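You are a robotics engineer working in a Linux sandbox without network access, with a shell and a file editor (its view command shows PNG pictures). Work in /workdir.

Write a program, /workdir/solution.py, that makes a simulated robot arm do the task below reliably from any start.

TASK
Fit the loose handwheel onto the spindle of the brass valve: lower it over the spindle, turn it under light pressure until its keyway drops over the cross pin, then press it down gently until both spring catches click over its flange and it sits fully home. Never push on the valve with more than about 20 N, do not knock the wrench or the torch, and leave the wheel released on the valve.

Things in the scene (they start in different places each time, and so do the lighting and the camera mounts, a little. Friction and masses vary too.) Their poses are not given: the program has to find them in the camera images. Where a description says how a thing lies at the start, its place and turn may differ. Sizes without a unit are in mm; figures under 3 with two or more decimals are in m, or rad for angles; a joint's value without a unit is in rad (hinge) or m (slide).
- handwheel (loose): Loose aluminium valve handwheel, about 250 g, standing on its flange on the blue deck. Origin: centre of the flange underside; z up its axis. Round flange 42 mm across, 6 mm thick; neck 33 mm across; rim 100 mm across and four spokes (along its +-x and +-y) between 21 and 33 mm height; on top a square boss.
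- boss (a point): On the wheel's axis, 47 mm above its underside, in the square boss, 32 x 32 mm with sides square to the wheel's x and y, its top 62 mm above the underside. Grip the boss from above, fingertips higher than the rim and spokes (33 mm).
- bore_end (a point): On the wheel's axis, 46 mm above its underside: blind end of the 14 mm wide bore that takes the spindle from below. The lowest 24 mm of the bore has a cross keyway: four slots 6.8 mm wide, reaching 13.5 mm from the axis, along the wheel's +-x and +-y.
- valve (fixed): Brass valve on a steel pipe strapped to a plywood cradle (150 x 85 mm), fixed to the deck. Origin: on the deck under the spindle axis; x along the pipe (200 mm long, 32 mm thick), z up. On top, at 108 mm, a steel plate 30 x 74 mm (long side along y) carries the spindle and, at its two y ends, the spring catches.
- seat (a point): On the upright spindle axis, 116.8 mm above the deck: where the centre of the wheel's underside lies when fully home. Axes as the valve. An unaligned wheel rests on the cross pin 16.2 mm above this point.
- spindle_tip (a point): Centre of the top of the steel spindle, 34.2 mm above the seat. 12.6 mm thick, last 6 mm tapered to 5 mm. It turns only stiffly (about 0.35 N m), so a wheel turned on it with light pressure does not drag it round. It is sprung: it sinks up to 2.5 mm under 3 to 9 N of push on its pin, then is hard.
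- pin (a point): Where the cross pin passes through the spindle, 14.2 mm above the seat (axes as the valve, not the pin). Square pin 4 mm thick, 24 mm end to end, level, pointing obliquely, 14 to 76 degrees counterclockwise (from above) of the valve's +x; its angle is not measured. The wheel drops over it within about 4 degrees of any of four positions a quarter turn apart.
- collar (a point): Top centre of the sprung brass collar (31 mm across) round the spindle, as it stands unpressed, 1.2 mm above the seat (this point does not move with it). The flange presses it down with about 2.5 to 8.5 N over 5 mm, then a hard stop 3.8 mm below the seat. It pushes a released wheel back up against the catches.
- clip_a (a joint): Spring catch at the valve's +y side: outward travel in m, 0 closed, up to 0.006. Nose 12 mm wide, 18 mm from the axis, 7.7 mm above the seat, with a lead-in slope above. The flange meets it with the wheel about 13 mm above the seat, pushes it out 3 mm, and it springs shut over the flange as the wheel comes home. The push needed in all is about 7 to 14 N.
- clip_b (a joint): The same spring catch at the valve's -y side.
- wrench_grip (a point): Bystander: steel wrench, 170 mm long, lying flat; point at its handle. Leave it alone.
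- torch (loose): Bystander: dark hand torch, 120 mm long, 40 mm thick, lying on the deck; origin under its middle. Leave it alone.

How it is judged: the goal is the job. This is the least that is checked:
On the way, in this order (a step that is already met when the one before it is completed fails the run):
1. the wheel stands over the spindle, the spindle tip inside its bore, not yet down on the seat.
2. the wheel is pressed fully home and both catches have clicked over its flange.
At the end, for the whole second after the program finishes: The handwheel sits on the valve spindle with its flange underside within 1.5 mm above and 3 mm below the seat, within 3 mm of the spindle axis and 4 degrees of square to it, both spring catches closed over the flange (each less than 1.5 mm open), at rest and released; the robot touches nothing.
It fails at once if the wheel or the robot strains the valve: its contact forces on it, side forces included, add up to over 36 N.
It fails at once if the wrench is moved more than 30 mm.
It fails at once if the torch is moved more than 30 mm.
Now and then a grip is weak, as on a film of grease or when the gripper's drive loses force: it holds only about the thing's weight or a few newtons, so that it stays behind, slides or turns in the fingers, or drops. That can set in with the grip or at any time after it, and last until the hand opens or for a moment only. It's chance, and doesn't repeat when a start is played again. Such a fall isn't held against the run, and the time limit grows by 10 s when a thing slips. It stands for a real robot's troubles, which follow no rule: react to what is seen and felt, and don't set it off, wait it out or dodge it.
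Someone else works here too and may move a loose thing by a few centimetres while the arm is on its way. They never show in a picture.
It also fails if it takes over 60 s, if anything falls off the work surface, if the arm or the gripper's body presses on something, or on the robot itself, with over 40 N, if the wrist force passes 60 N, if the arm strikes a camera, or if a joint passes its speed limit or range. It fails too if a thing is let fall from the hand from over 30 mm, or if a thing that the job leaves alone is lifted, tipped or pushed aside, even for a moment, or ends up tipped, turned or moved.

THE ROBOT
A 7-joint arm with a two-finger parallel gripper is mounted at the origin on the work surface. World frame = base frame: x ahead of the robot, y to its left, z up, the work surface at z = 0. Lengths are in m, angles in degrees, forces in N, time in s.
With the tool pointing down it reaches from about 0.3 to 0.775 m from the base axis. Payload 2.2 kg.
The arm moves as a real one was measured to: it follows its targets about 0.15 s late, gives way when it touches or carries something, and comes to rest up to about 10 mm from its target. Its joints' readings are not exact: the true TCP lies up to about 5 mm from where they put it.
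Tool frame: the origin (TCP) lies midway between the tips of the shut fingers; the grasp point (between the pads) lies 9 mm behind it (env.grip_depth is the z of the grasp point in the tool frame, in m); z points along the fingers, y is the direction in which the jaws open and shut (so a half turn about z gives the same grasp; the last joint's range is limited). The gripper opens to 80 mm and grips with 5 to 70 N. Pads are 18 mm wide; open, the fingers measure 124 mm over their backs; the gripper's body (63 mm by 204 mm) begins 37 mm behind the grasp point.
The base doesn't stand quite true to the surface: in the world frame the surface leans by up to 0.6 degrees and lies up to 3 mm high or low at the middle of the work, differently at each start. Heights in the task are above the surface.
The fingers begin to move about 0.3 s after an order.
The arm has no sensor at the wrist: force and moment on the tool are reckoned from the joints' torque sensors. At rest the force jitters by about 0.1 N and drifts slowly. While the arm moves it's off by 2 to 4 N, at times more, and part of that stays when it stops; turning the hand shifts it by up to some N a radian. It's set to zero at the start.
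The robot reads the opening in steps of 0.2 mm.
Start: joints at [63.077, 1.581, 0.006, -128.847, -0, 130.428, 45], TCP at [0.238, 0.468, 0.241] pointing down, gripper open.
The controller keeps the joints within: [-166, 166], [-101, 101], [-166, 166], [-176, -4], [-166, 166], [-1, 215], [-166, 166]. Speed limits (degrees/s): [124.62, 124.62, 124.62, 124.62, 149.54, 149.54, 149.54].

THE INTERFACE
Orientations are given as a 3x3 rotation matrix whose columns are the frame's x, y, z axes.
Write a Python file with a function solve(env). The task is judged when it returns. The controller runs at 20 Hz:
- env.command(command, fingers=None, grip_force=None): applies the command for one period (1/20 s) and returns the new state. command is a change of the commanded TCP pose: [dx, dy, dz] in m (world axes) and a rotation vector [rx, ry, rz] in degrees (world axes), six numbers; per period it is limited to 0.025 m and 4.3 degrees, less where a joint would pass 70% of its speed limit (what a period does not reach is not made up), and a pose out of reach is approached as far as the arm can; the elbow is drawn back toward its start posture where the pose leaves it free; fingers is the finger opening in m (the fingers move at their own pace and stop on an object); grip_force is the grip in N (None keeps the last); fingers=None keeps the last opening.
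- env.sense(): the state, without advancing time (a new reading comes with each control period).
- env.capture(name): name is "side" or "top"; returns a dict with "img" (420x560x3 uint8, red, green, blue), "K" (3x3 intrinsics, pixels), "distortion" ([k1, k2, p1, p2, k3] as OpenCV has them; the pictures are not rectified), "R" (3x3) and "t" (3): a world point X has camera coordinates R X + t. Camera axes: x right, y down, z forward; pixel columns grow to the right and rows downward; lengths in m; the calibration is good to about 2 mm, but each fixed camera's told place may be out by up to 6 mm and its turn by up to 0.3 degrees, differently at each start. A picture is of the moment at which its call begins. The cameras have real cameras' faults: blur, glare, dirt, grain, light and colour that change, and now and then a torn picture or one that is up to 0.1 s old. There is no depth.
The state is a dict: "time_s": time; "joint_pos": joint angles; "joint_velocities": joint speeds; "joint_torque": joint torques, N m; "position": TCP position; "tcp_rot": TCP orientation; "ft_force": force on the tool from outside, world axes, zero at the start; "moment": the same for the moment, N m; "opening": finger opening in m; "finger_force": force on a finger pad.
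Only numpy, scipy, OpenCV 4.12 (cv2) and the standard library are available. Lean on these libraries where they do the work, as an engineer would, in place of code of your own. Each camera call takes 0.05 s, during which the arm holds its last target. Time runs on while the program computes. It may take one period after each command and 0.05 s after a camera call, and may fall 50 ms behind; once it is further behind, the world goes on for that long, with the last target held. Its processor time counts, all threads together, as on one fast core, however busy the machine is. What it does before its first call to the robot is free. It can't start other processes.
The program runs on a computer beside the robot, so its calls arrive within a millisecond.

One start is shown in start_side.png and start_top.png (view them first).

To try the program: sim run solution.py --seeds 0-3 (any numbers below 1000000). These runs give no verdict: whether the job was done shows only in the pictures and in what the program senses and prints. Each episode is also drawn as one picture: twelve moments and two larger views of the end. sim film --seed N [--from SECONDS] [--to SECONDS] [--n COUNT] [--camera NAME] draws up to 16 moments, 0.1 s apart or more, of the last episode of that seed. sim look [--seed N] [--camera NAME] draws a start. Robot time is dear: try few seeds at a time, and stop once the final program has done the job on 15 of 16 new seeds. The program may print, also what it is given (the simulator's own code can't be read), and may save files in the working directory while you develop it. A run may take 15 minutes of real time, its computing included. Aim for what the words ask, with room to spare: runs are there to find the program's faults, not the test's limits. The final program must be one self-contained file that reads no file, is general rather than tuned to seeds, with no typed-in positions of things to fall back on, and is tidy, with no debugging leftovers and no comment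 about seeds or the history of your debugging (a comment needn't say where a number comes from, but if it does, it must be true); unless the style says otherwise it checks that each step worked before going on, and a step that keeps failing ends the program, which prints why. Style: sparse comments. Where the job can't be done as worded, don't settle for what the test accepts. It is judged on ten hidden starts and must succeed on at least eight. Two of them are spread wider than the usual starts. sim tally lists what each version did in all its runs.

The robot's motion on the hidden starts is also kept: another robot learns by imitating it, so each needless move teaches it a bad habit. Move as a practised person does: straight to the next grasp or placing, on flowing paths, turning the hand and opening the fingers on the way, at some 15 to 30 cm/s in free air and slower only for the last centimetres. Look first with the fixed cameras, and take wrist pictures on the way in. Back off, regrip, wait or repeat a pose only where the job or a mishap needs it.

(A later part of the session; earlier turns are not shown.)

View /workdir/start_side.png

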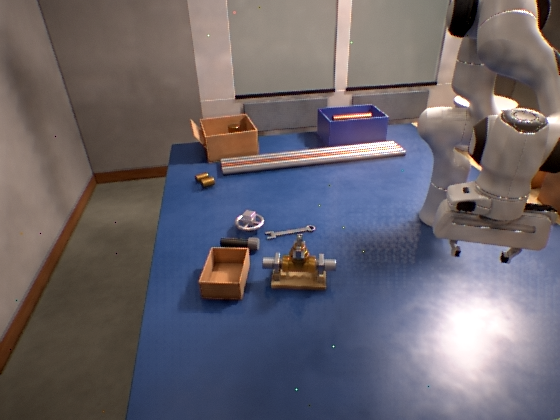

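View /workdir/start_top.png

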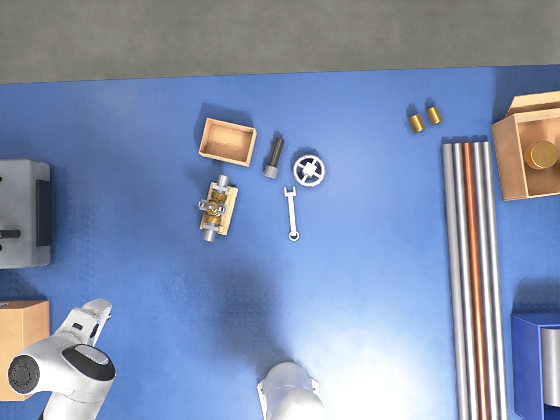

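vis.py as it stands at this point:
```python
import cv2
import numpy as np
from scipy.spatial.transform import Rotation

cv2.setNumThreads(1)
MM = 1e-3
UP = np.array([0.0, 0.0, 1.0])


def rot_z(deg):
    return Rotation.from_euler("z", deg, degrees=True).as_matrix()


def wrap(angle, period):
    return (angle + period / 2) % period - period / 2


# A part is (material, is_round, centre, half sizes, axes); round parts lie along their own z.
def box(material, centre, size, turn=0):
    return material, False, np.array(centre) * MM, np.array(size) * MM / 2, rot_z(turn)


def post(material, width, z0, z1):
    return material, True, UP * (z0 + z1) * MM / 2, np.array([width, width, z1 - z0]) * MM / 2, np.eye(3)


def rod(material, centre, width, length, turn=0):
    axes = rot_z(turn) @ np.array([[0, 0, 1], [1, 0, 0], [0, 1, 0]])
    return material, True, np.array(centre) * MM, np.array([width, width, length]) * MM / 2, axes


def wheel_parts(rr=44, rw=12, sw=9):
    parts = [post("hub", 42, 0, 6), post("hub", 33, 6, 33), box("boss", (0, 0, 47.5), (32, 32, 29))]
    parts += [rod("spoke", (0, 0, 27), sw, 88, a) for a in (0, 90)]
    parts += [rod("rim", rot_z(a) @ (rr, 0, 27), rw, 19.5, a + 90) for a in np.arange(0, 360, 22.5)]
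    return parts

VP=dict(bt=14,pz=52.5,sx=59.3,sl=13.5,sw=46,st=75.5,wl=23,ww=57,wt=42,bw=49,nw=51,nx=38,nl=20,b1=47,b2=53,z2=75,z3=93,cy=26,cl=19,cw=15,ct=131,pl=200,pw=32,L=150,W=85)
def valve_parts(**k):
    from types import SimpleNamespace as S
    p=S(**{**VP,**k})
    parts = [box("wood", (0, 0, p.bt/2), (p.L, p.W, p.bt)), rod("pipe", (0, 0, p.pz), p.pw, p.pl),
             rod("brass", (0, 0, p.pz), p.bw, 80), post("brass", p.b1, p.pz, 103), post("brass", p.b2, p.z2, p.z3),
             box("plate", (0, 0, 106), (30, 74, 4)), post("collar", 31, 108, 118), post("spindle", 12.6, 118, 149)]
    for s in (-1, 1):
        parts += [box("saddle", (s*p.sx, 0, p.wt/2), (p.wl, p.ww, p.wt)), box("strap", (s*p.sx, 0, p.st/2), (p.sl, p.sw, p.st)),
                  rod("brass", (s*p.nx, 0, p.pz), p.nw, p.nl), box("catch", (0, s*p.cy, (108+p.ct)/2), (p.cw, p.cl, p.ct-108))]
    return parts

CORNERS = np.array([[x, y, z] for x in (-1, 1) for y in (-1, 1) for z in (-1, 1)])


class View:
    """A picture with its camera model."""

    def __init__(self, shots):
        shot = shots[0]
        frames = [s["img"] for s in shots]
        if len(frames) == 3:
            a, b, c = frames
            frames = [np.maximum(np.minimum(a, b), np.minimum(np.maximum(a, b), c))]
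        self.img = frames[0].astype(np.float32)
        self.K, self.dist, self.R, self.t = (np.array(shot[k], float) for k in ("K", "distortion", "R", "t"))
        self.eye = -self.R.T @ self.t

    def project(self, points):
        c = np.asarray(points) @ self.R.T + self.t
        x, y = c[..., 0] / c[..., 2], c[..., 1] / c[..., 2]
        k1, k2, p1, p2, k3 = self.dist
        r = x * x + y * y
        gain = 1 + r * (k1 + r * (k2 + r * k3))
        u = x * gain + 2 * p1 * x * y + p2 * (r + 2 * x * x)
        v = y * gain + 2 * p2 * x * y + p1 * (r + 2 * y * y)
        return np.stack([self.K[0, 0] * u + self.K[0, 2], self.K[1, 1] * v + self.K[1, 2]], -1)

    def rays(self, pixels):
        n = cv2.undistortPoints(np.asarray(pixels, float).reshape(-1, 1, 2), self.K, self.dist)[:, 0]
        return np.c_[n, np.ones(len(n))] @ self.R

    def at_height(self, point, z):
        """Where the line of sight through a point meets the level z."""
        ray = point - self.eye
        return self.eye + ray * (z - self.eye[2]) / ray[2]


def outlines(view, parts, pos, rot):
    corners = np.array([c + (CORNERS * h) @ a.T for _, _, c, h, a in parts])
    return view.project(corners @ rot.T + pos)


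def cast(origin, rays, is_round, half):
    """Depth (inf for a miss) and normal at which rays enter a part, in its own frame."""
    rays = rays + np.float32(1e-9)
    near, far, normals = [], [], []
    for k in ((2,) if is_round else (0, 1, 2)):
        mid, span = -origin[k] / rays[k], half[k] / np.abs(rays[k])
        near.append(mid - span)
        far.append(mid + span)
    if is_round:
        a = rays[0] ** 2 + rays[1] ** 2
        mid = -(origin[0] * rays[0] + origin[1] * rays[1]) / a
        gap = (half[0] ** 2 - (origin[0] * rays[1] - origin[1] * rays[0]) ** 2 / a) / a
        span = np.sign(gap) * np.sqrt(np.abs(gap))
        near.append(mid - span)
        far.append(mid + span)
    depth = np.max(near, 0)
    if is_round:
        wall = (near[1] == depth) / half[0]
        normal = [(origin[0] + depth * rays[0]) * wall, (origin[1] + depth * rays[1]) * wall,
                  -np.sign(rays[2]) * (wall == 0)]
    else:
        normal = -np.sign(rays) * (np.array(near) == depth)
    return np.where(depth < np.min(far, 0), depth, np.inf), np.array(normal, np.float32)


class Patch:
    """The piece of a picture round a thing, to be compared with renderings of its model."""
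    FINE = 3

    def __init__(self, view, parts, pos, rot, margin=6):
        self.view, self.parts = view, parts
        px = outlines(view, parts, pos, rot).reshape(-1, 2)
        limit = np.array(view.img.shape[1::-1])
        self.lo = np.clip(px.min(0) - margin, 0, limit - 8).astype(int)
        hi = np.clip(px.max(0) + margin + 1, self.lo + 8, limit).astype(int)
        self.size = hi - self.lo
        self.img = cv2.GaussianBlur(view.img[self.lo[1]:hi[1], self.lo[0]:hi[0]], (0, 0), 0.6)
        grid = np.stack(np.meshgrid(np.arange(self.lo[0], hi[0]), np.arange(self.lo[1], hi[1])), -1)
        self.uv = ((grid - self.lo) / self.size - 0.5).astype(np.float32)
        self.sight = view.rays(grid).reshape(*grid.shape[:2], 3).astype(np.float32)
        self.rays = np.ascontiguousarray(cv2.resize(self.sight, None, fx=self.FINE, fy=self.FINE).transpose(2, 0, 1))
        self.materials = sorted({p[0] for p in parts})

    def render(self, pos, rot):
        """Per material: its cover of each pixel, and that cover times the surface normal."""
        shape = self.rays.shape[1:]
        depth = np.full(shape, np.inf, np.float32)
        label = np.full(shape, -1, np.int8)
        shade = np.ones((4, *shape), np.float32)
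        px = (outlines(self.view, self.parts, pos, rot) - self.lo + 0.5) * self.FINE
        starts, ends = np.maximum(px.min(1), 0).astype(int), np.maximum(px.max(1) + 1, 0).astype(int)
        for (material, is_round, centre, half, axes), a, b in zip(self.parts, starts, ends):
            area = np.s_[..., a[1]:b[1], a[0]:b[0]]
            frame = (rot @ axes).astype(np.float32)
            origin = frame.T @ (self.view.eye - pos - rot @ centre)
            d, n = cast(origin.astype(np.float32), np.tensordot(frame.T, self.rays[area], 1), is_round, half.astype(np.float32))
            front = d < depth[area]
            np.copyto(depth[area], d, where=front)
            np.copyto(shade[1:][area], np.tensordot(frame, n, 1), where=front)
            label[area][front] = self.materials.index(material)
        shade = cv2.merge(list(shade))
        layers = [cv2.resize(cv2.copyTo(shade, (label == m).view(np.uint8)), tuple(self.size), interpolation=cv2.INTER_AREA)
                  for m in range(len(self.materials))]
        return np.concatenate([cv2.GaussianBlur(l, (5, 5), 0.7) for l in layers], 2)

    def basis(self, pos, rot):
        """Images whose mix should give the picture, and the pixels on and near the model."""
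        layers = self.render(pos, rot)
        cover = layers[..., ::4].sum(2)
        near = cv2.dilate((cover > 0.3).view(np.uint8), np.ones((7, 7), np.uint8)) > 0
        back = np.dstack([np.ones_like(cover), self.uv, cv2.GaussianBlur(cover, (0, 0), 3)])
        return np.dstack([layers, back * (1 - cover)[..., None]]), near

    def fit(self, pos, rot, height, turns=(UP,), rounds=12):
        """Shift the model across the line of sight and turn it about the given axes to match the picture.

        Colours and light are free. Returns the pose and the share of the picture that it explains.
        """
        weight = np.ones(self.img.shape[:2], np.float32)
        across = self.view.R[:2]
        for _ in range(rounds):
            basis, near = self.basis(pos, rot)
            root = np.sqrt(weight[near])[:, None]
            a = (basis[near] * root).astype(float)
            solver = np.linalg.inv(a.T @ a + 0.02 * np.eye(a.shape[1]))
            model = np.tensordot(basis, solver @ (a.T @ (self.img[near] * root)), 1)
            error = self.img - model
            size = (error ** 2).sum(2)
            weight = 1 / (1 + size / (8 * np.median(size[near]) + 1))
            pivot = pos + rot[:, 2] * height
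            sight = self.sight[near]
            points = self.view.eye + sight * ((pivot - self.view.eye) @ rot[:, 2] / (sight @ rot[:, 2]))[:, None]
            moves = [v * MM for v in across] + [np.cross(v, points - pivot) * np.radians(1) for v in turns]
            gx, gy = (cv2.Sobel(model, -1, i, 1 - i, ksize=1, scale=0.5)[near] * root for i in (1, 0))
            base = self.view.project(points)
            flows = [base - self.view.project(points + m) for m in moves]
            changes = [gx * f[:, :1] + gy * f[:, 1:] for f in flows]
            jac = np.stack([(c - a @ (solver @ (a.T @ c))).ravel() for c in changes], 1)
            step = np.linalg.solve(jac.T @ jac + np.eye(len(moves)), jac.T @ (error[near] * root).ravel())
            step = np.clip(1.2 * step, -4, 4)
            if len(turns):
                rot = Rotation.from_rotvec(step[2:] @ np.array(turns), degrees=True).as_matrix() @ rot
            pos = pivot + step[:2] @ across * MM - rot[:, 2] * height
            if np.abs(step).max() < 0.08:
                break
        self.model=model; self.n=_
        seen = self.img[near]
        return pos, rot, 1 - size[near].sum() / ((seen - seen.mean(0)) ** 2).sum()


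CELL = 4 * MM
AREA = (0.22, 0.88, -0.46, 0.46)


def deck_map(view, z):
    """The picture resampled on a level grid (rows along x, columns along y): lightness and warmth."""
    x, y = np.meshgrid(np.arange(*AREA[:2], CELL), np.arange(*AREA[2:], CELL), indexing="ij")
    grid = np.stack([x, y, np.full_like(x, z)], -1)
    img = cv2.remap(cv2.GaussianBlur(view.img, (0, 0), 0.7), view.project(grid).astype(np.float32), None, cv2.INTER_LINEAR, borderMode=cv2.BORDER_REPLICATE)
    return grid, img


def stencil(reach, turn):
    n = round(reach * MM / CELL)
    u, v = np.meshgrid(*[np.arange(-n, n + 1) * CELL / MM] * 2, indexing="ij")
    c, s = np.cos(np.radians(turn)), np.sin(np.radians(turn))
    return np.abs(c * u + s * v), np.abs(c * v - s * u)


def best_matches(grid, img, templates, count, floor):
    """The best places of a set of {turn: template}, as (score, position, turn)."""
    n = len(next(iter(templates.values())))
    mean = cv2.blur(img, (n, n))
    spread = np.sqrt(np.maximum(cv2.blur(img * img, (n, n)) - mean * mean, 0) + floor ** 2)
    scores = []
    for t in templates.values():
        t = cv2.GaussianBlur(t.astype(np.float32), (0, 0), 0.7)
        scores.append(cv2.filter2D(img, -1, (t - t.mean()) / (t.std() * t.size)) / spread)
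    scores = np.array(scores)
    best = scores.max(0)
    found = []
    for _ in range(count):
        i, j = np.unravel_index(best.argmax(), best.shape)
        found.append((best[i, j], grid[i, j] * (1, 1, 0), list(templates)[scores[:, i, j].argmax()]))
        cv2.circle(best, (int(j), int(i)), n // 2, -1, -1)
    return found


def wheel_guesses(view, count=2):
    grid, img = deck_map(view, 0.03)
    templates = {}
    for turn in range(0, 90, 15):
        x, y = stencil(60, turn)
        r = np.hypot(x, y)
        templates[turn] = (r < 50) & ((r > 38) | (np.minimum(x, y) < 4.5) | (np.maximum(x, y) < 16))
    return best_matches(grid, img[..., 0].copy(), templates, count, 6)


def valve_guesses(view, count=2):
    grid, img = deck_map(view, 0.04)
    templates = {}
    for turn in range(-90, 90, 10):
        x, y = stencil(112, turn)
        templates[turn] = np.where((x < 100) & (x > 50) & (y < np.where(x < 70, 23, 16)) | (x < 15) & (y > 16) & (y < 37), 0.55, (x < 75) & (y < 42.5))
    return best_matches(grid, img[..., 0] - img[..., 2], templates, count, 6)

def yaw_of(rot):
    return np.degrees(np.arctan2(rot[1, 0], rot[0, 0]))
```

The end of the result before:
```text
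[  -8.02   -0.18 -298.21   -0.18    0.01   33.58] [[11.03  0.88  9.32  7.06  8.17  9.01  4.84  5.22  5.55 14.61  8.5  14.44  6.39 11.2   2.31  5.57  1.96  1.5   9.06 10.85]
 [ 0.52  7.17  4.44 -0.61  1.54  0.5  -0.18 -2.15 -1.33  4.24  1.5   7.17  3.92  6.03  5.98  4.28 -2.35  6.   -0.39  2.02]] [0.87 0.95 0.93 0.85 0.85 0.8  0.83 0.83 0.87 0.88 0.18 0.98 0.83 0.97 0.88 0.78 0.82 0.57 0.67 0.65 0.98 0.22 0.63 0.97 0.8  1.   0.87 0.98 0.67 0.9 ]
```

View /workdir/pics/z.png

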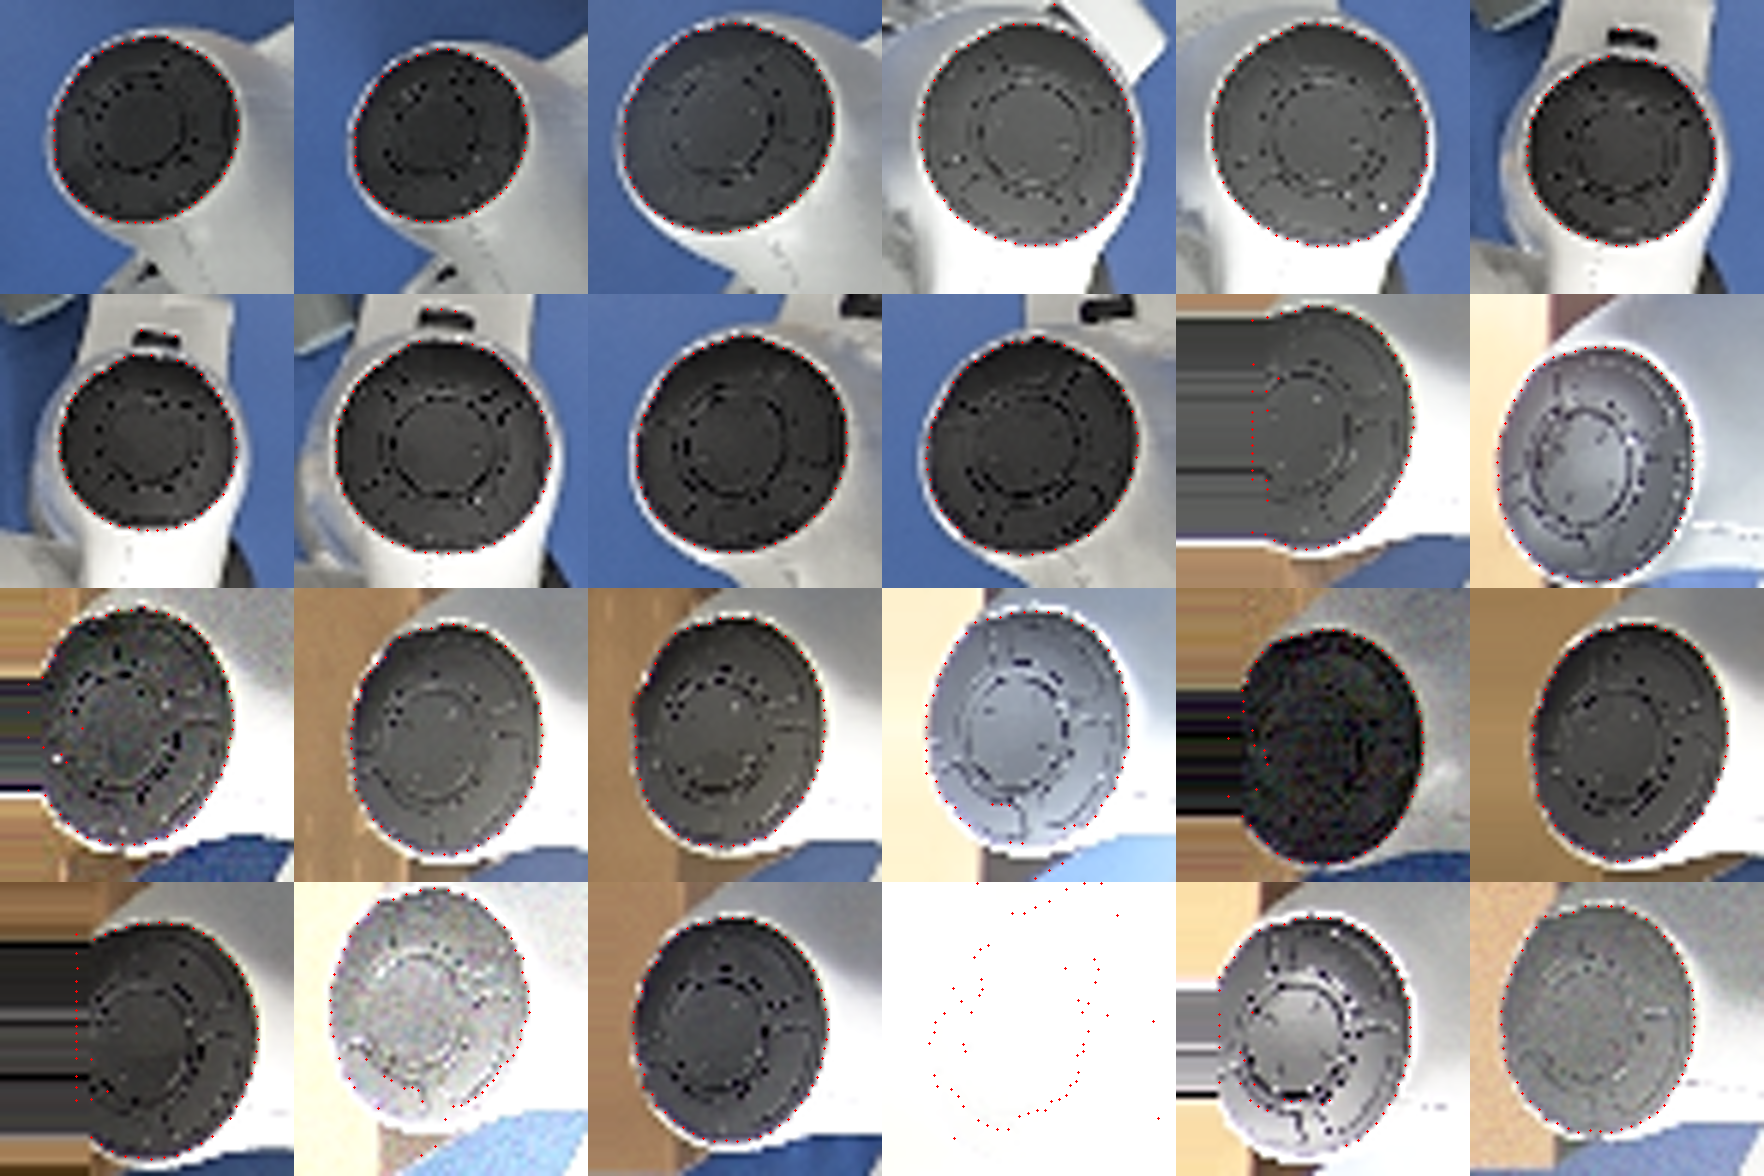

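```bash
cd /workdir; cat > p1.py <<'E'
"""Fit the handwheel onto the valve spindle.

Rendered models locate the wheel and the valve in the two fixed cameras. A Kalman filter ties the
cameras to the arm, from sightings of the wrist and of the held wheel. The fitting is done by feel.
"""
import cv2
import numpy as np
from scipy.optimize import least_squares
from scipy.spatial.transform import Rotation

cv2.setNumThreads(1)

MM = 1e-3
DT = 0.05
UP = np.array([0.0, 0.0, 1.0])
LEVEL = np.array([1.0, 1.0, 0.0])

SEAT = 116.8 * MM
TIP = 34.2 * MM         # above the seat
ON_PIN = 16.2 * MM      # above the seat
RIM = 27 * MM           # above the wheel's underside
GRIP = 41 * MM          # fingertips above the wheel's underside
BOSS = 32 * MM
VALVE_MID = 50 * MM

# The dark round cap on top of the wrist, from the TCP, in tool axes with the last joint at 45 degrees.
CAP = np.array([0.0, 0.0, -290.0]) * MM
CAP_AXES = Rotation.from_euler("y", -10, degrees=True).as_matrix()[:, :2]
CAP_RADIUS = 33.7

OPEN = 66 * MM
GRIP_FORCE = 60
TURN_FORCE = 6
PRESS_FORCE = 17


class Mishap(Exception):
    """A step did not work."""


def rot_z(deg):
    c, s = np.cos(np.radians(deg)), np.sin(np.radians(deg))
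    return np.array([[c, -s, 0], [s, c, 0], [0, 0, 1]])


def spin(rotvec):
    return Rotation.from_rotvec(rotvec, degrees=True).as_matrix()


def turn_between(start, end):
    return Rotation.from_matrix(end @ start.T).as_rotvec(degrees=True)


def hand_down(yaw):
    return rot_z(yaw) * (1, -1, -1)


def yaw_of(rot):
    return np.degrees(np.arctan2(rot[1, 0], rot[0, 0]))


def wrap(angle, period):
    return (angle + period / 2) % period - period / 2


def limited(vector, most):
    return vector * min(1, most / (np.linalg.norm(vector) + 1e-12))


# ---------------------------------------------------------------- models
# A part is (material, is_round, centre, half sizes, axes); a round part lies along its own z.

def box(material, centre, size):
    return material, False, np.array(centre) * MM, np.array(size) * MM / 2, np.eye(3)


def post(material, width, z0, z1):
    return material, True, UP * (z0 + z1) * MM / 2, np.array([width, width, z1 - z0]) * MM / 2, np.eye(3)


def rod(material, centre, width, length, turn=0):
    axes = rot_z(turn) @ np.array([[0, 0, 1], [1, 0, 0], [0, 1, 0]])
    return material, True, np.array(centre) * MM, np.array([width, width, length]) * MM / 2, axes


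WHEEL = [post("hub", 42, 0, 6), post("hub", 33, 6, 33), box("boss", (0, 0, 47.5), (32, 32, 29)),
         *(rod("spoke", (0, 0, 27), 9, 88, a) for a in (0, 90)),
         *(rod("rim", rot_z(a) @ (44, 0, 27), 12, 19.5, a + 90) for a in np.arange(0, 360, 22.5))]
FINGERS = [part for s in (-1, 1) for part in (
    box("pad", (0, s * 19.5, 50), (18, 7, 18)), box("finger", (0, s * 27, 66), (19, 9, 44)))]
VALVE = [box("wood", (0, 0, 7), (150, 85, 14)), rod("pipe", (0, 0, 52.5), 32, 200),
         rod("brass", (0, 0, 52.5), 50, 96), post("brass", 47, 52, 103), post("brass", 53, 75, 93),
         box("steel", (0, 0, 106), (30, 74, 4)), post("brass", 31, 108, 118), post("pipe", 12.6, 118, 149),
         *(part for s in (-1, 1) for part in (
             box("wood", (s * 59.3, 0, 21), (23, 57, 42)), box("steel", (s * 59.3, 0, 38), (13.5, 46, 75)),
             box("steel", (0, s * 26, 119.5), (15, 19, 23))))]
CORNERS = np.array([[x, y, z] for x in (-1, 1) for y in (-1, 1) for z in (-1, 1)])


# ---------------------------------------------------------------- vision

class View:
    """A picture (one shot, or the median of three) with its camera model."""

    def __init__(self, name, shots):
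        self.name = name
        img = shots[0]["img"]
        if len(shots) == 3:
            a, b, c = (s["img"] for s in shots)
            img = np.clip(c, np.minimum(a, b), np.maximum(a, b))
        self.img = img.astype(np.float32)
        self.K, self.dist, self.R, self.t = (np.array(shots[0][k], float) for k in ("K", "distortion", "R", "t"))
        self.eye = -self.R.T @ self.t

    def project(self, points):
        c = points @ self.R.T + self.t
        x, y = c[..., 0] / c[..., 2], c[..., 1] / c[..., 2]
        k1, k2, p1, p2, k3 = self.dist
        r = x * x + y * y
        gain = 1 + r * (k1 + r * (k2 + r * k3))
        u = x * gain + 2 * p1 * x * y + p2 * (r + 2 * x * x)
        v = y * gain + 2 * p2 * x * y + p1 * (r + 2 * y * y)
        return np.stack([self.K[0, 0] * u + self.K[0, 2], self.K[1, 1] * v + self.K[1, 2]], -1)

    def rays(self, pixels):
        n = cv2.undistortPoints(np.asarray(pixels, float).reshape(-1, 1, 2), self.K, self.dist)[:, 0]
        return np.c_[n, np.ones(len(n))] @ self.R

    def at_height(self, pixel, z):
        ray = self.rays(pixel)[0]
        return self.eye + ray * (z - self.eye[2]) / ray[2]

    def outlines(self, parts, pos, rot):
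        corners = np.array([centre + (CORNERS * half) @ axes.T for _, _, centre, half, axes in parts])
        return self.project(corners @ rot.T + pos)


def cast(origin, rays, is_round, half):
    """Depth (inf for a miss) and normal at which rays enter a part, in its own frame."""
    rays = rays + np.float32(1e-9)
    near, far = [], []
    for k in ((2,) if is_round else (0, 1, 2)):
        mid, span = -origin[k] / rays[k], half[k] / np.abs(rays[k])
        near.append(mid - span)
        far.append(mid + span)
    if is_round:
        a = rays[0] ** 2 + rays[1] ** 2
        mid = -(origin[0] * rays[0] + origin[1] * rays[1]) / a
        gap = (half[0] ** 2 - (origin[0] * rays[1] - origin[1] * rays[0]) ** 2 / a) / a
        span = np.sign(gap) * np.sqrt(np.abs(gap))
        near.append(mid - span)
        far.append(mid + span)
    depth = np.max(near, 0)
    if is_round:
        wall = (near[1] == depth) / half[0]
        normal = [(origin[0] + depth * rays[0]) * wall, (origin[1] + depth * rays[1]) * wall,
                  -np.sign(rays[2]) * (wall == 0)]
    else:
        normal = -np.sign(rays) * (np.array(near) == depth)
    return np.where(depth < np.min(far, 0), depth, np.inf), np.array(normal, np.float32)


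class Patch:
    """The piece of a picture round a thing, to be compared with renderings of its model."""
    FINE = 3

    def __init__(self, view, parts, pos, rot, margin=7, backdrop=None):
        self.view, self.parts = view, parts
        self.materials = sorted({part[0] for part in parts})
        px = view.outlines(parts, pos, rot).reshape(-1, 2)
        edge = np.array(view.img.shape[1::-1])
        self.lo = np.clip(px.min(0) - margin, 0, edge - 8).astype(int)
        hi = np.clip(px.max(0) + margin + 1, self.lo + 8, edge).astype(int)
        self.size = hi - self.lo
        area = np.s_[self.lo[1]:hi[1], self.lo[0]:hi[0]]
        self.img = cv2.GaussianBlur(view.img[area], (0, 0), 0.6)
        self.backdrop = None if backdrop is None else cv2.GaussianBlur(backdrop[area], (0, 0), 0.6) / 100
        grid = np.dstack(np.mgrid[area][::-1])
        self.uv = ((grid - self.lo) / self.size - 0.5).astype(np.float32)
        self.sight = view.rays(grid).reshape(*grid.shape[:2], 3).astype(np.float32)
        self.rays = cv2.resize(self.sight, None, fx=self.FINE, fy=self.FINE).transpose(2, 0, 1).copy()

    def render(self, pos, rot):
        """Four layers per material: its cover of each pixel, and that cover times the surface normal."""
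        shape = self.rays.shape[1:]
        depth = np.full(shape, np.inf, np.float32)
        label = np.full(shape, -1, np.int8)
        shade = np.ones((4, *shape), np.float32)
        px = (self.view.outlines(self.parts, pos, rot) - self.lo + 0.5) * self.FINE
        starts, ends = np.maximum([px.min(1), px.max(1) + 1], 0).astype(int)
        for (material, is_round, centre, half, axes), a, b in zip(self.parts, starts, ends):
            area = np.s_[..., a[1]:b[1], a[0]:b[0]]
            frame = np.float32(rot @ axes)
            origin = np.float32(frame.T @ (self.view.eye - pos - rot @ centre))
            hit, normal = cast(origin, np.tensordot(frame.T, self.rays[area], 1), is_round, np.float32(half))
            front = hit < depth[area]
            np.copyto(depth[area], hit, where=front)
            np.copyto(shade[1:][area], np.tensordot(frame, normal, 1), where=front)
            label[area][front] = self.materials.index(material)
        shade = cv2.merge(list(shade))
        layers = (cv2.copyTo(shade, np.uint8(label == m)) for m in range(len(self.materials)))
        layers = (cv2.resize(layer, tuple(self.size), interpolation=cv2.INTER_AREA) for layer in layers)
        return np.dstack([cv2.GaussianBlur(layer, (5, 5), 0.7) for layer in layers])

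    def basis(self, pos, rot):
        """Layers whose mix should give the picture, and the pixels on or near the model."""
        layers = self.render(pos, rot)
        cover = layers[..., ::4].sum(2)
        near = cv2.dilate(np.uint8(cover > 0.3), np.ones((7, 7), np.uint8)) > 0
        back = [np.ones_like(cover), self.uv, cv2.GaussianBlur(cover, (0, 0), 3)]
        if self.backdrop is not None:
            back.append(self.backdrop)
        return np.dstack([layers, np.dstack(back) * (1 - cover)[..., None]]), near

    def fit(self, pos, rot, height, turns=(UP,), grey=1.0, rounds=10):
        """Shift the model across the view, and turn it about the given axes, to match the picture.

        Colours and light are free; grey is the weight of brightness against hue. Returns the point
        at `height` on the model's axis, the orientation, and the share of the picture explained.
        """
        img = self.img - (1 - grey) * self.img.mean(2, keepdims=True)
        weight = np.ones(img.shape[:2], np.float32)
        across = self.view.R[:2] * MM
        pivot = pos + rot[:, 2] * height
        gain, last = 1.0, 0.0
        for _ in range(rounds):
            basis, near = self.basis(pivot - rot[:, 2] * height, rot)
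            if near.sum() < 100:
                return pivot, rot, 0.0
            root = np.sqrt(weight[near])[:, None]
            a = (basis[near] * root).astype(float)
            solver = np.linalg.inv(a.T @ a + 0.02 * np.eye(a.shape[1]))
            model = np.tensordot(basis, solver @ (a.T @ (img[near] * root)), 1)
            error = img - model
            misfit = (error ** 2).sum(2)
            weight = 1 / (1 + misfit / (8 * np.median(misfit[near]) + 1))
            sight = self.sight[near]
            points = self.view.eye + sight * ((pivot - self.view.eye)[2] / sight[:, 2:])
            moves = [*across, *(np.cross(axis, points - pivot) * np.radians(1) for axis in turns)]
            flows = self.view.project(points) - np.array([self.view.project(points + m) for m in moves])
            gx, gy = (cv2.Sobel(model, -1, i, 1 - i, ksize=1, scale=0.5)[near] * root for i in (1, 0))
            changes = gx * flows[..., :1] + gy * flows[..., 1:]
            jac = np.stack([(c - a @ (solver @ (a.T @ c))).ravel() for c in changes], 1)
            step = np.linalg.solve(jac.T @ jac + np.eye(len(moves)), jac.T @ (error[near] * root).ravel())
            gain = gain * np.where(step * last < 0, 0.55, 1.1)
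            last = step = np.clip(gain * step, -4, 4)
            pivot = pivot + step[:2] @ across
            if len(turns):
                rot = spin(step[2:] @ np.array(turns)) @ rot
            if np.abs(step).max() < 0.08:
                break
        return pivot, rot, 1 - misfit[near].mean() / (img[near].var(0).sum() + 1e-6)


CELL = 4 * MM
DECK = np.dstack(np.mgrid[0.2:0.88:CELL, -0.48:0.48:CELL])


def deck_map(view, z):
    """The picture resampled on the deck grid at height z."""
    px = view.project(np.dstack([DECK, np.full(DECK.shape[:2], z)])).astype(np.float32)
    smooth = cv2.GaussianBlur(view.img, (0, 0), 0.7)
    return cv2.remap(smooth, px, None, cv2.INTER_LINEAR, borderMode=cv2.BORDER_REPLICATE)


def stencil(reach, turn):
    """|x| and |y| in mm of a turned thing's frame, on a piece of the deck grid."""
    n = round(reach * MM / CELL)
    return np.abs(np.tensordot(rot_z(-turn)[:2, :2], np.mgrid[-n:n + 1, -n:n + 1] * CELL / MM, 1))


def best_match(img, templates):
    """Score, place and turn of the best of {turn: template} in a deck map."""
    n = len(templates[0])
    mean = cv2.blur(img, (n, n))
    spread = np.sqrt(np.maximum(cv2.blur(img * img, (n, n)) - mean * mean, 0) + 36)
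    found = []
    for turn, template in templates.items():
        t = cv2.GaussianBlur(np.float32(template), (0, 0), 0.7)
        _, score, _, (j, i) = cv2.minMaxLoc(cv2.filter2D(img, -1, (t - t.mean()) / (t.std() * t.size)) / spread)
        found.append((score, np.r_[DECK[i, j], 0], turn))
    return max(found, key=lambda f: f[0])


def find_valve(top):
    templates = {}
    for turn in range(-90, 90, 10):
        x, y = stencil(112, turn)
        steel = (x > 50) & (x < 100) & (y < np.where(x < 70, 23, 16)) | (x < 15) & (y > 16) & (y < 37)
        templates[turn] = np.where(steel, 0.55, (x < 75) & (y < 42.5))
    img = deck_map(top, 0.04)
    score, pos, turn = best_match(img[..., 0] - img[..., 2], templates)
    if score < 0.6:
        return None
    return Patch(top, VALVE, pos, rot_z(turn)).fit(pos, rot_z(turn), VALVE_MID, grey=0.5, rounds=14)[:2]


def find_wheel(top):
    templates = {}
    for turn in range(0, 90, 15):
        x, y = stencil(60, turn)
        r = np.hypot(x, y)
        templates[turn] = (r < 50) & ((r > 38) | (np.minimum(x, y) < 4.5) | (np.maximum(x, y) < 16))
    score, pos, turn = best_match(deck_map(top, 0.03)[..., 0].copy(), templates)
    if score < 0.6:
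        return None
    return Patch(top, WHEEL, pos, rot_z(turn)).fit(pos, rot_z(turn), RIM)[:2]


def track_wheel(view, pos, rot, reach):
    """The upright wheel within `reach` pixels of pos: rim centre, orientation and quality of the fit."""
    patch = Patch(view, WHEEL, pos, rot, margin=3)
    centre = patch.lo + (patch.size - 1) / 2
    white = cv2.getRectSubPix(view.img, tuple(patch.size + 2 * reach), tuple(centre)).min(2)
    found = []
    for turn in ((0, -22.5, 22.5, 45) if reach > 10 else (0,)):
        cover = patch.render(pos, rot_z(turn) @ rot)[..., ::4]
        template = cover @ np.float32([0.3 if m == "hub" else 1 for m in patch.materials])
        _, score, _, place = cv2.minMaxLoc(cv2.matchTemplate(white, template, cv2.TM_CCOEFF_NORMED))
        found.append((score, place, turn))
    _, place, turn = max(found)
    rim = pos + RIM * UP
    pos = view.at_height(view.project(rim) + place - reach, rim[2]) - RIM * UP
    rot = rot_z(turn) @ rot
    return Patch(view, WHEEL, pos, rot).fit(pos, rot, RIM, turns=(UP,) if reach > 10 else ())


def find_cap(top, centre, axes):
    """Pixel of the wrist cap's centre, from a circle fitted to its dark-to-light edge."""
    angles = np.radians(np.arange(0, 360, 6))
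    spokes = np.c_[np.cos(angles), np.sin(angles)]
    grey = cv2.GaussianBlur(cv2.cvtColor(top.img, cv2.COLOR_RGB2GRAY), (0, 0), 0.7)
    for reach, slack in ((15, 2.0), (5, 0.7)):
        radii = CAP_RADIUS + np.arange(-reach, reach, 0.25)
        px = top.project(centre + (spokes @ axes.T)[:, None] * radii[:, None] * MM).astype(np.float32)
        profile = cv2.remap(grey, px, None, cv2.INTER_CUBIC, borderMode=cv2.BORDER_REPLICATE)
        rise = np.gradient(cv2.GaussianBlur(profile, (13, 1), 2), axis=1)
        edge = (radii[rise.argmax(1), None] * spokes)[rise.max(1) > 0.5]
        if len(edge) < 35:
            return None
        fit = least_squares(lambda c: np.hypot(*(edge - c[:2]).T) - c[2], [0, 0, CAP_RADIUS],
                            loss="cauchy", f_scale=slack, max_nfev=15)
        centre = centre + axes @ fit.x[:2] * MM
    if (np.abs(fit.fun) < 1).sum() < 36 or abs(fit.x[2] - CAP_RADIUS) > 1.5:
        return None
    return top.project(centre)


# ---------------------------------------------------------------- estimation

LINKS = [(0, 0, 0.333), (0, -90, 0), (0, 90, 0.316), (0.0825, 90, 0),
         (-0.0825, -90, 0.384), (0, 90, 0), (0.088, 90, 0)]


def joint_levers(state, point):
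    """How a point on the hand moves per degree of each joint."""
    rot, pos, columns = np.eye(3), np.zeros(3), []
    for (a, twist, d), q in zip(LINKS, state["joint_pos"]):
        pos = pos + a * rot[:, 0]
        rot = rot @ spin([twist, 0, 0]) @ rot_z(q)
        pos = pos + d * rot[:, 2]
        columns.append(np.cross(rot[:, 2], point - pos))
    return np.radians(columns).T


class Belief:
    """Kalman filter over the errors of the cameras, the joints and the deck, and the places of things."""
    SPREAD = {"top": [3 * MM] * 3 + [0.15] * 3, "side": [3 * MM] * 3 + [0.15] * 3, "joints": [0.12] * 7,
              "deck": [2 * MM, 0.005, 0.005], "valve": [0.03] * 2, "wheel": [0.03] * 2,
              "grip": [0.02, 0.3 * MM, 0.02]}

    def __init__(self):
        ends = np.cumsum([len(s) for s in self.SPREAD.values()])
        self.at = {name: slice(end - len(s), end) for (name, s), end in zip(self.SPREAD.items(), ends)}
        self.x = np.zeros(ends[-1])
        self.cov = np.diag(np.concatenate(list(self.SPREAD.values())) ** 2)

    def reset(self, name, value):
        at = self.at[name]
        self.x[at] = value
        self.cov[at], self.cov[:, at] = 0, 0
        self.cov[at, at] = np.diag(np.square(self.SPREAD[name]))

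    def update(self, misfit, noise, gate=4.5):
        """Take in a measurement, given as its misfit for a state. False if it is too unlikely."""
        error = misfit(self.x)
        jac = np.array([misfit(self.x + d) - error for d in np.eye(len(self.x)) * 1e-5]).T / 1e-5
        trust = np.linalg.inv(jac @ self.cov @ jac.T + np.eye(len(error)) * np.square(noise))
        if error @ trust @ error > gate ** 2:
            return False
        gain = self.cov @ jac.T @ trust
        self.x = self.x - gain @ error
        self.cov = self.cov - gain @ jac @ self.cov
        return True

    def apparent(self, view, point, x=None):
        """Where point(x) would have to be to look the same to the camera as it is told to stand."""
        x = self.x if x is None else x
        error = x[self.at[view.name]]
        return view.eye + cv2.Rodrigues(np.radians(error[3:]))[0] @ (point(x) - view.eye) + error[:3]

    def sight(self, view, point, pixel, noise):
        return self.update(lambda x: view.project(self.apparent(view, point, x)) - pixel, noise)

    def standing(self, name, height):
        """The point at a height on the axis of a thing on the deck, as a function of the state."""
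        def point(x):
            place, (rise, sx, sy) = x[self.at[name]], x[self.at["deck"]]
            z = rise + (place[0] - 0.5) * sx + place[1] * sy
            return np.array([place[0] - sx * height, place[1] - sy * height, z + height])
        return point

    def on_hand(self, state, offset, held=False):
        """A point in tool axes, from the TCP or from the held wheel's origin, as a function of the state."""
        rot, nominal = state["tcp_rot"], state["position"] + state["tcp_rot"] @ offset
        levers = joint_levers(state, nominal + held * rot @ self.grip)
        return lambda x: nominal + levers @ x[self.at["joints"]] + held * rot @ x[self.at["grip"]]

    def for_arm(self, name, height, state):
        """A point on a thing's axis, in terms of the arm's own readings."""
        error = joint_levers(state, state["position"]) @ self.x[self.at["joints"]]
        return self.standing(name, height)(self.x) - error

    @property
    def grip(self):
        """The held wheel's origin in the tool frame."""
        return self.x[self.at["grip"]]


E
cat > p2.py <<'E'
# ---------------------------------------------------------------- motion

class Arm:
    """Follows a goal pose, and trims away the sag and friction that the arm's own controller leaves."""

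    def __init__(self, env):
        self.env = env
        self.state = env.sense()
        self.goal, self.goal_rot = self.pos.copy(), self.rot.copy()
        self.sent, self.sent_rot = self.goal, self.goal_rot
        self.lagged = [(self.goal, self.goal_rot)] * 2
        self.trim, self.error = np.zeros(6), np.zeros(6)
        self.velocity = np.zeros(3)
        self.clock = self.time
        self.fingers = None

    pos = property(lambda self: self.state["position"])
    rot = property(lambda self: self.state["tcp_rot"])
    time = property(lambda self: self.state["time_s"])
    force = property(lambda self: self.state["ft_force"])
    opening = property(lambda self: self.state["opening"])

    def step(self, goal=None, rot=None, servo=1.0):
        """One control period. `servo` weights the trimming per axis; zero leaves that axis compliant."""
        self.goal = self.goal if goal is None else goal
        self.goal_rot = self.goal_rot if rot is None else rot
        error = self.error * servo
        most = np.repeat([20 * MM, 5], 3)
        self.trim = np.clip(self.trim + 0.16 * error, -most, most)
        extra = self.trim + 0.7 * error
        shift = limited(self.goal + extra[:3] - self.sent, 0.0249)
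        turn = limited(turn_between(self.sent_rot, spin(extra[3:]) @ self.goal_rot), 4.2)
        self.sent, self.sent_rot = self.sent + shift, spin(turn) @ self.sent_rot
        before, then = self.pos, self.time
        self.state = self.env.command([*shift, *turn], fingers=self.fingers, grip_force=GRIP_FORCE)
        self.velocity = (self.pos - before) / (self.time - then)
        self.compare()

    def compare(self):
        """The error against where a merely late arm would be by now."""
        while self.clock < self.time - DT / 2:
            self.clock += DT
            ahead = self.goal, self.goal_rot
            for k, (pos, rot) in enumerate(self.lagged):
                ahead = self.lagged[k] = pos + 0.4 * (ahead[0] - pos), spin(0.36 * turn_between(rot, ahead[1])) @ rot
        pos, rot = self.lagged[-1]
        self.error = np.r_[limited(pos - self.pos, 8 * MM), limited(turn_between(self.rot, rot), 3)]

    def look(self, name, shots=1):
        """A picture, and the arm's state at its moment."""
        state = self.env.sense()
        view = View(name, [self.env.capture(name) for _ in range(shots)])
        self.refresh()
        return view, state

    def refresh(self):
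        self.state = self.env.sense()
        self.compare()

    def follow(self, path, rot, speed=0.27, aim=None):
        """Move along a path, turning to rot on the way; yields the distance left after each period.

        aim(), if given, returns a newer end pose, into which the motion is bent.
        """
        along = np.r_[0, np.cumsum(np.linalg.norm(np.diff(path, axis=0), axis=1))] + 1e-9
        start_rot, end_rot = self.goal_rot, rot
        turn = turn_between(start_rot, rot)
        speed = min(speed, max(0.03, along[-1] * 38 / (np.linalg.norm(turn) + 1e-6)))
        done, pace, shift, twist = 0.0, 0.0, np.zeros(3), np.zeros(3)
        end = path[-1]
        self.refresh()
        then = self.time - DT
        while done < along[-1]:
            self.refresh()
            dt, then = min(self.time - then, 1.5 * DT), self.time
            if aim:
                end, end_rot = aim()
            shift = shift + limited(0.5 * (end - path[-1] - shift), 0.12 * dt)
            twist = twist + limited(turn_between(rot, end_rot) - twist, 60 * dt)
            left = along[-1] - done
            bending = max(np.linalg.norm(end - path[-1] - shift) / 0.12,
                          np.linalg.norm(turn_between(rot, end_rot) - twist) / 60)
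            pace = min(speed, pace + 0.7 * dt, np.sqrt(0.7 * left) + 0.005, left / (4 * bending + 1e-6))
            done = min(along[-1], done + max(pace, 0.005) * dt)
            u = min(1, done / (0.85 * along[-1]))
            self.step(np.array([np.interp(done, along, c) for c in path.T]) + shift,
                      spin(twist) @ spin(turn * u * u * (3 - 2 * u)) @ start_rot)
            yield along[-1] - done


def curve(*points):
    """A Bezier curve as a polyline."""
    u = np.linspace(0, 1, 80)[:, None]
    while len(points) > 1:
        points = [a + (b - a) * u for a, b in zip(points, points[1:])]
    return points[0]


# ---------------------------------------------------------------- the job

class Job:
    def __init__(self, env):
        self.arm = Arm(env)
        self.belief = Belief()

    def place(self, name, height):
        return self.belief.for_arm(name, height, self.arm.state)

    def survey(self):
        belief = self.belief
        top, state = self.arm.look("top", 3)
        side, _ = self.arm.look("side", 3)
        (middle, valve_rot), (rim, self.wheel_rot) = find_valve(top), find_wheel(top)
        self.valve_yaw = yaw_of(valve_rot)
        valve, wheel = belief.standing("valve", VALVE_MID), belief.standing("wheel", RIM)
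        belief.reset("valve", middle[:2])
        belief.reset("wheel", rim[:2])
        belief.sight(top, valve, top.project(middle), 0.2)
        belief.sight(top, wheel, top.project(rim), 0.2)
        self.see_cap(top, state)
        rim, _, self.side_quality = track_wheel(side, belief.apparent(side, wheel) - RIM * UP, self.wheel_rot, 6)
        self.side_pixel = side.project(rim)
        belief.sight(side, wheel, self.side_pixel, 0.3)
        pos = belief.apparent(side, valve) - VALVE_MID * UP
        middle = Patch(side, VALVE, pos, valve_rot).fit(pos, valve_rot, VALVE_MID, turns=(), grey=0.5)[0]
        belief.sight(side, valve, side.project(middle), (0.25, 0.5))
        hole = np.zeros(side.img.shape[:2], np.uint8)
        outline = side.outlines(WHEEL, rim - RIM * UP, self.wheel_rot).reshape(-1, 2)
        cv2.fillConvexPoly(hole, cv2.convexHull(np.int32(outline.round())), 1)
        self.backdrop = np.float32(cv2.inpaint(np.uint8(side.img), cv2.dilate(hole, None), 2, cv2.INPAINT_TELEA))

    def see_cap(self, top, state):
        wrist = rot_z(45 - state["joint_pos"][6])
        cap = self.belief.on_hand(state, wrist @ CAP)
        centre = self.belief.apparent(top, cap)
        pixel = find_cap(top, centre, state["tcp_rot"] @ wrist @ CAP_AXES)
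        if pixel is not None:
            slant = np.linalg.norm((centre - top.eye)[:2])
            self.belief.sight(top, cap, pixel, 0.2 + 2 * slant ** 2 + self.smear(top, centre))

    def smear(self, view, point):
        """Allowance in pixels for a late picture of the moving hand."""
        return np.abs(view.project(point + 0.05 * self.arm.velocity) - view.project(point))

    def see_held(self):
        side, state = self.arm.look("side")
        held = self.belief.on_hand(state, -RIM * UP, held=True)
        rot = state["tcp_rot"] * (1, -1, -1)
        pos = self.belief.apparent(side, held) - RIM * rot[:, 2]
        patch = Patch(side, WHEEL + FINGERS, pos, rot, backdrop=self.backdrop)
        rim, _, quality = patch.fit(pos, rot, RIM, turns=())
        return self.belief.sight(side, held, side.project(rim), 0.25 + self.smear(side, rim))

    def watch_wheel(self):
        side, _ = self.arm.look("side")
        wheel = self.belief.standing("wheel", RIM)
        expected = self.belief.apparent(side, wheel)
        rim, rot, quality = track_wheel(side, expected - RIM * UP, self.wheel_rot, 24)
        pixel = side.project(rim)
        print("watch", self.arm.time, pixel - self.side_pixel, quality, self.side_quality, wrap(yaw_of(rot) - yaw_of(self.wheel_rot), 90))
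        if quality > 0.55 and np.linalg.norm(pixel - self.side_pixel) > 1.2:
            self.belief.reset("wheel", side.at_height(pixel, expected[2])[:2])
            self.belief.sight(side, wheel, pixel, 0.3)
            self.side_pixel, self.wheel_rot = pixel, rot

    def pick(self):
        arm, belief = self.arm, self.belief
        yaw = 68 + wrap(yaw_of(self.wheel_rot) - 68, 90)
        def aim():
            return self.place("wheel", GRIP), hand_down(yaw + wrap(yaw_of(self.wheel_rot) - yaw, 90))
        end, rot = aim()
        over = end * LEVEL + arm.goal[2] * UP
        arm.fingers = OPEN
        looks = [(0.25, self.watch_wheel), (0.09, lambda: self.see_cap(*arm.look("top"))), (0.06, self.watch_wheel)]
        for left in arm.follow(curve(arm.goal, (arm.goal + 3 * over) / 4, end + 0.16 * UP, end), rot, aim=aim):
            if looks and left < looks[0][0]:
                looks.pop(0)[1]()
        arm.fingers = 0.0
        for _ in range(30):
            arm.step()
            if arm.opening < BOSS + 12 * MM:
                break
        self.see_cap(*arm.look("top"))
        for _ in range(30):
            before = arm.opening
            arm.step(servo=0)
            if before - arm.opening < 0.3 * MM:
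                break
        state = arm.state
        belief.reset("grip", GRIP * UP)
        held, wheel = belief.on_hand(state, np.zeros(3), held=True), belief.standing("wheel", 0)
        belief.update(lambda x: ((held(x) - wheel(x)) @ state["tcp_rot"])[::2], (0.6 * MM, 0.4 * MM))
        self.see_held()

    def carry(self):
        arm = self.arm
        rot = hand_down(80 + wrap(self.valve_yaw - 3 - 80, 90))
        def aim():
            return self.place("valve", SEAT + TIP + 10 * MM) - rot @ self.belief.grip, rot
        end = aim()[0]
        for left in arm.follow(curve(arm.goal, arm.goal + 0.17 * UP, end + 0.08 * UP, end), rot, aim=aim):
            if arm.opening < BOSS - 5 * MM:
                raise Mishap("dropped")
        for _ in range(3):
            arm.step()
        self.see_cap(*arm.look("top"))
        self.see_held()

    def insert(self):
        arm, grip = self.arm, self.belief.grip
        seat = self.place("valve", SEAT)
        yaw = yaw_of(arm.goal_rot)
        free = []
        def wheel():
            return arm.pos + arm.rot @ grip - seat
        z = arm.goal[2]
        axis = seat.copy()
        def go(dz, servo):
            nonlocal z
            z += dz
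            rot = hand_down(yaw)
            arm.step((axis - rot @ grip) * LEVEL + z * UP, rot, servo)
            print("%.2f" % arm.time, tag, wheel() / MM, arm.force - zero, "%.1f" % (yaw_of(arm.rot) - self.valve_yaw), np.degrees(arm.rot[:2, 2]), "%.2f" % arm.state["moment"][2], "%.1f" % (arm.opening / MM), "%.1f" % arm.state["finger_force"])
        zero = arm.force
        tag = "down"
        for k in range(100):
            inside = wheel()[2] < TIP - 4 * MM
            if inside:
                axis += 0.3 * (seat + wheel() - axis)
            if k < 7:
                free.append(arm.force)
                zero = np.mean(free[-4:], 0)
            push = (arm.force - zero)[2]
            go(-0.03 * DT, np.array([.3, .3, 0, 1, 1, 1]) if inside else np.array([1, 1, k < 7, 1, 1, 1]))
            if push > 3.5 and arm.velocity[2] > -0.012:
                break
        if wheel()[2] > 25 * MM:
            raise Mishap("on tip")
        tag = "turn"
        hs = []
        for k in range(90):
            axis += 0.3 * (seat + wheel() - axis)
            push = (arm.force - zero)[2]
            yaw -= 25 * DT
            go((push - TURN_FORCE) * 0.2 * MM, np.array([0, 0, 0, .5, .5, .5]))
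            hs.append(wheel()[2])
            if k > 6 and hs[6] - hs[-1] > 2 * MM:
                break
        yaw = yaw_of(arm.rot)
        tag = "press"
        for k in range(60):
            axis += 0.3 * (seat + wheel() - axis)
            push = (arm.force - zero)[2]
            go(np.clip((push - PRESS_FORCE) * 0.2, -1, 1) * MM, np.array([0, 0, 0, .5, .5, 0]))
            if push > 14 and hs[6] - wheel()[2] > 17 * MM:
                break
        self.truth = arm.state
        print("AIM ERROR", wheel() / MM)
        tag = "ease"
        arm.fingers = OPEN
        for k in range(12):
            push = (arm.force - zero)[2]
            go(np.clip((push - 3) * 0.4, 0, 4) * MM, 0)
        for left in arm.follow(curve(arm.goal, arm.pos + 0.07 * UP), arm.goal_rot):
            pass


def solve(env):
    job = Job(env)
    try:
        job.survey()
        job.pick()
        job.carry()
        job.insert()
    except Mishap as why:
        print("Stopped:", why)
E
cat > rec.py <<'E'

import pickle as _p
np.set_printoptions(precision=1,suppress=True,linewidth=200,floatmode='fixed',sign=' ')
_solve=solve
class _Env:
    def __init__(s,e): s.e=e; s.log=[]; s.grip_depth=e.grip_depth
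    def sense(s): r=s.e.sense(); s.log.append(('sense',r)); return r
    def command(s,c,**k): r=s.e.command(c,**k); s.log.append(('cmd',r,c,k,_arm[0].goal.copy(),_arm[0].error.copy())); return r
    def capture(s,n): r=s.e.capture(n); s.log.append(('cap',r,n)); return r
_arm=[]; _ai=Arm.__init__
def _init(s,e): _arm.append(s); _ai(s,e)
Arm.__init__=_init
def solve(env):
    e=_Env(env)
    try: _solve(e)
    finally: _p.dump(e.log,open('data/r_SEED.pkl','wb'))
E
cat > go.sh <<'E'
cat p1.py p2.py > solution.py
for s in "$@"; do (cat solution.py; sed "s/SEED/$s/" rec.py; cat ${EXTRA:-/dev/null}) > data/dev_$s.py; sim run data/dev_$s.py --seeds $s > data/o_$s.txt 2>&1; done
E
time bash go.sh 0; cat data/o_0.txt
```

```text
seed 0: ran (8.5 s, 0.15 s of it while the program computed)
  peaks (forces smoothed over 0.04 s; joint_speed as a share of its limit): {'wrist_N': 4.67, 'joint_speed': 0.35}
  printed:
    watch 1.65 [ 0.0  0.0] 0.9299461213859957 0.9257227531020734 1.5523455008326152
    watch 2.45 [-0.0 -0.1] 0.9251328747326801 0.9257227531020734 1.3450585315202304
    6.35 down [  3.0   6.9  42.0] [ 0.8  0.1  1.3] 88.4 [-0.0 -0.7] -0.03 32.5 59.6
    6.40 down [  4.7   6.1  43.5] [ 1.0  0.0  1.5] 88.3 [ 0.2 -0.7] -0.02 32.5 59.6
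    6.45 down [  4.6   3.8  44.0] [ 0.3  0.2  1.4] 88.0 [ 0.2 -0.7] -0.03 32.5 59.6
    6.50 down [  3.0   0.4  43.6] [-0.7 -1.2  1.5] 87.5 [ 0.2 -0.6] -0.00 32.5 59.6
    6.55 down [ 0.6 -3.1 42.5] [-1.1 -1.8  0.3] 87.0 [ 0.1 -0.5] -0.02 32.5 59.6
    6.60 down [-2.3 -5.3 40.9] [-1.0 -2.1 -0.0] 86.7 [-0.1 -0.4] -0.01 32.5 59.6
    6.65 down [-4.7 -5.4 39.1] [-1.1 -1.2 -0.5] 86.6 [-0.3 -0.2] -0.03 32.5 59.6
    6.70 down [-5.8 -3.2 37.4] [-1.1  0.0 -1.0] 86.7 [-0.5  0.0] -0.06 32.5 59.6
    6.75 down [-5.2  0.4 36.0] [-1.6  0.8 -0.9] 86.9 [-0.5  0.1] -0.01 32.5 59.6
    6.80 down [-3.2  4.2 35.0] [-1.9  1.4 -0.9] 87.3 [-0.4  0.1] 0.03 32.5 59.6
    6.85 down [-0.9  7.1 34.0] [-1.1  2.3 -1.4] 87.6 [-0.1  0.1] 0.02 32.5 59.6
    6.90 down [  0.6   8.0  32.6] [-1.7  3.1  2.0] 87.7 [ 0.0 -0.0] 0.01 32.5 59.6
    6.95 down [  1.2   6.7  31.4] [-1.5  3.3  3.6] 87.6 [ 0.2 -0.1] 0.03 32.5 59.6
    7.00 down [  1.2   3.5  30.7] [-0.8  1.8 -0.1] 87.3 [ 0.3 -0.2] 0.00 32.5 59.6
    7.05 down [-0.3 -0.5 29.4] [-1.6  0.2 -0.9] 86.9 [ 0.2 -0.2] 0.04 32.5 59.6
    7.10 down [-2.0 -4.1 27.6] [ 0.2  2.8  1.1] 86.7 [ 0.0 -0.1] -0.01 32.5 59.6
    7.15 down [-1.6 -4.9 26.6] [-1.2  2.1  4.7] 86.6 [ 0.2 -0.0] -0.01 32.5 59.6
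    7.20 down [-1.0 -3.4 26.1] [-0.0  2.4  3.1] 86.7 [ 0.2  0.1] -0.02 32.5 59.6
    Stopped: on tip
seed 0 drawn, picture: /workdir/pics/film_25_0.png
1 run

real	0m13.325s
user	0m0.027s
sys	0m0.024s
```

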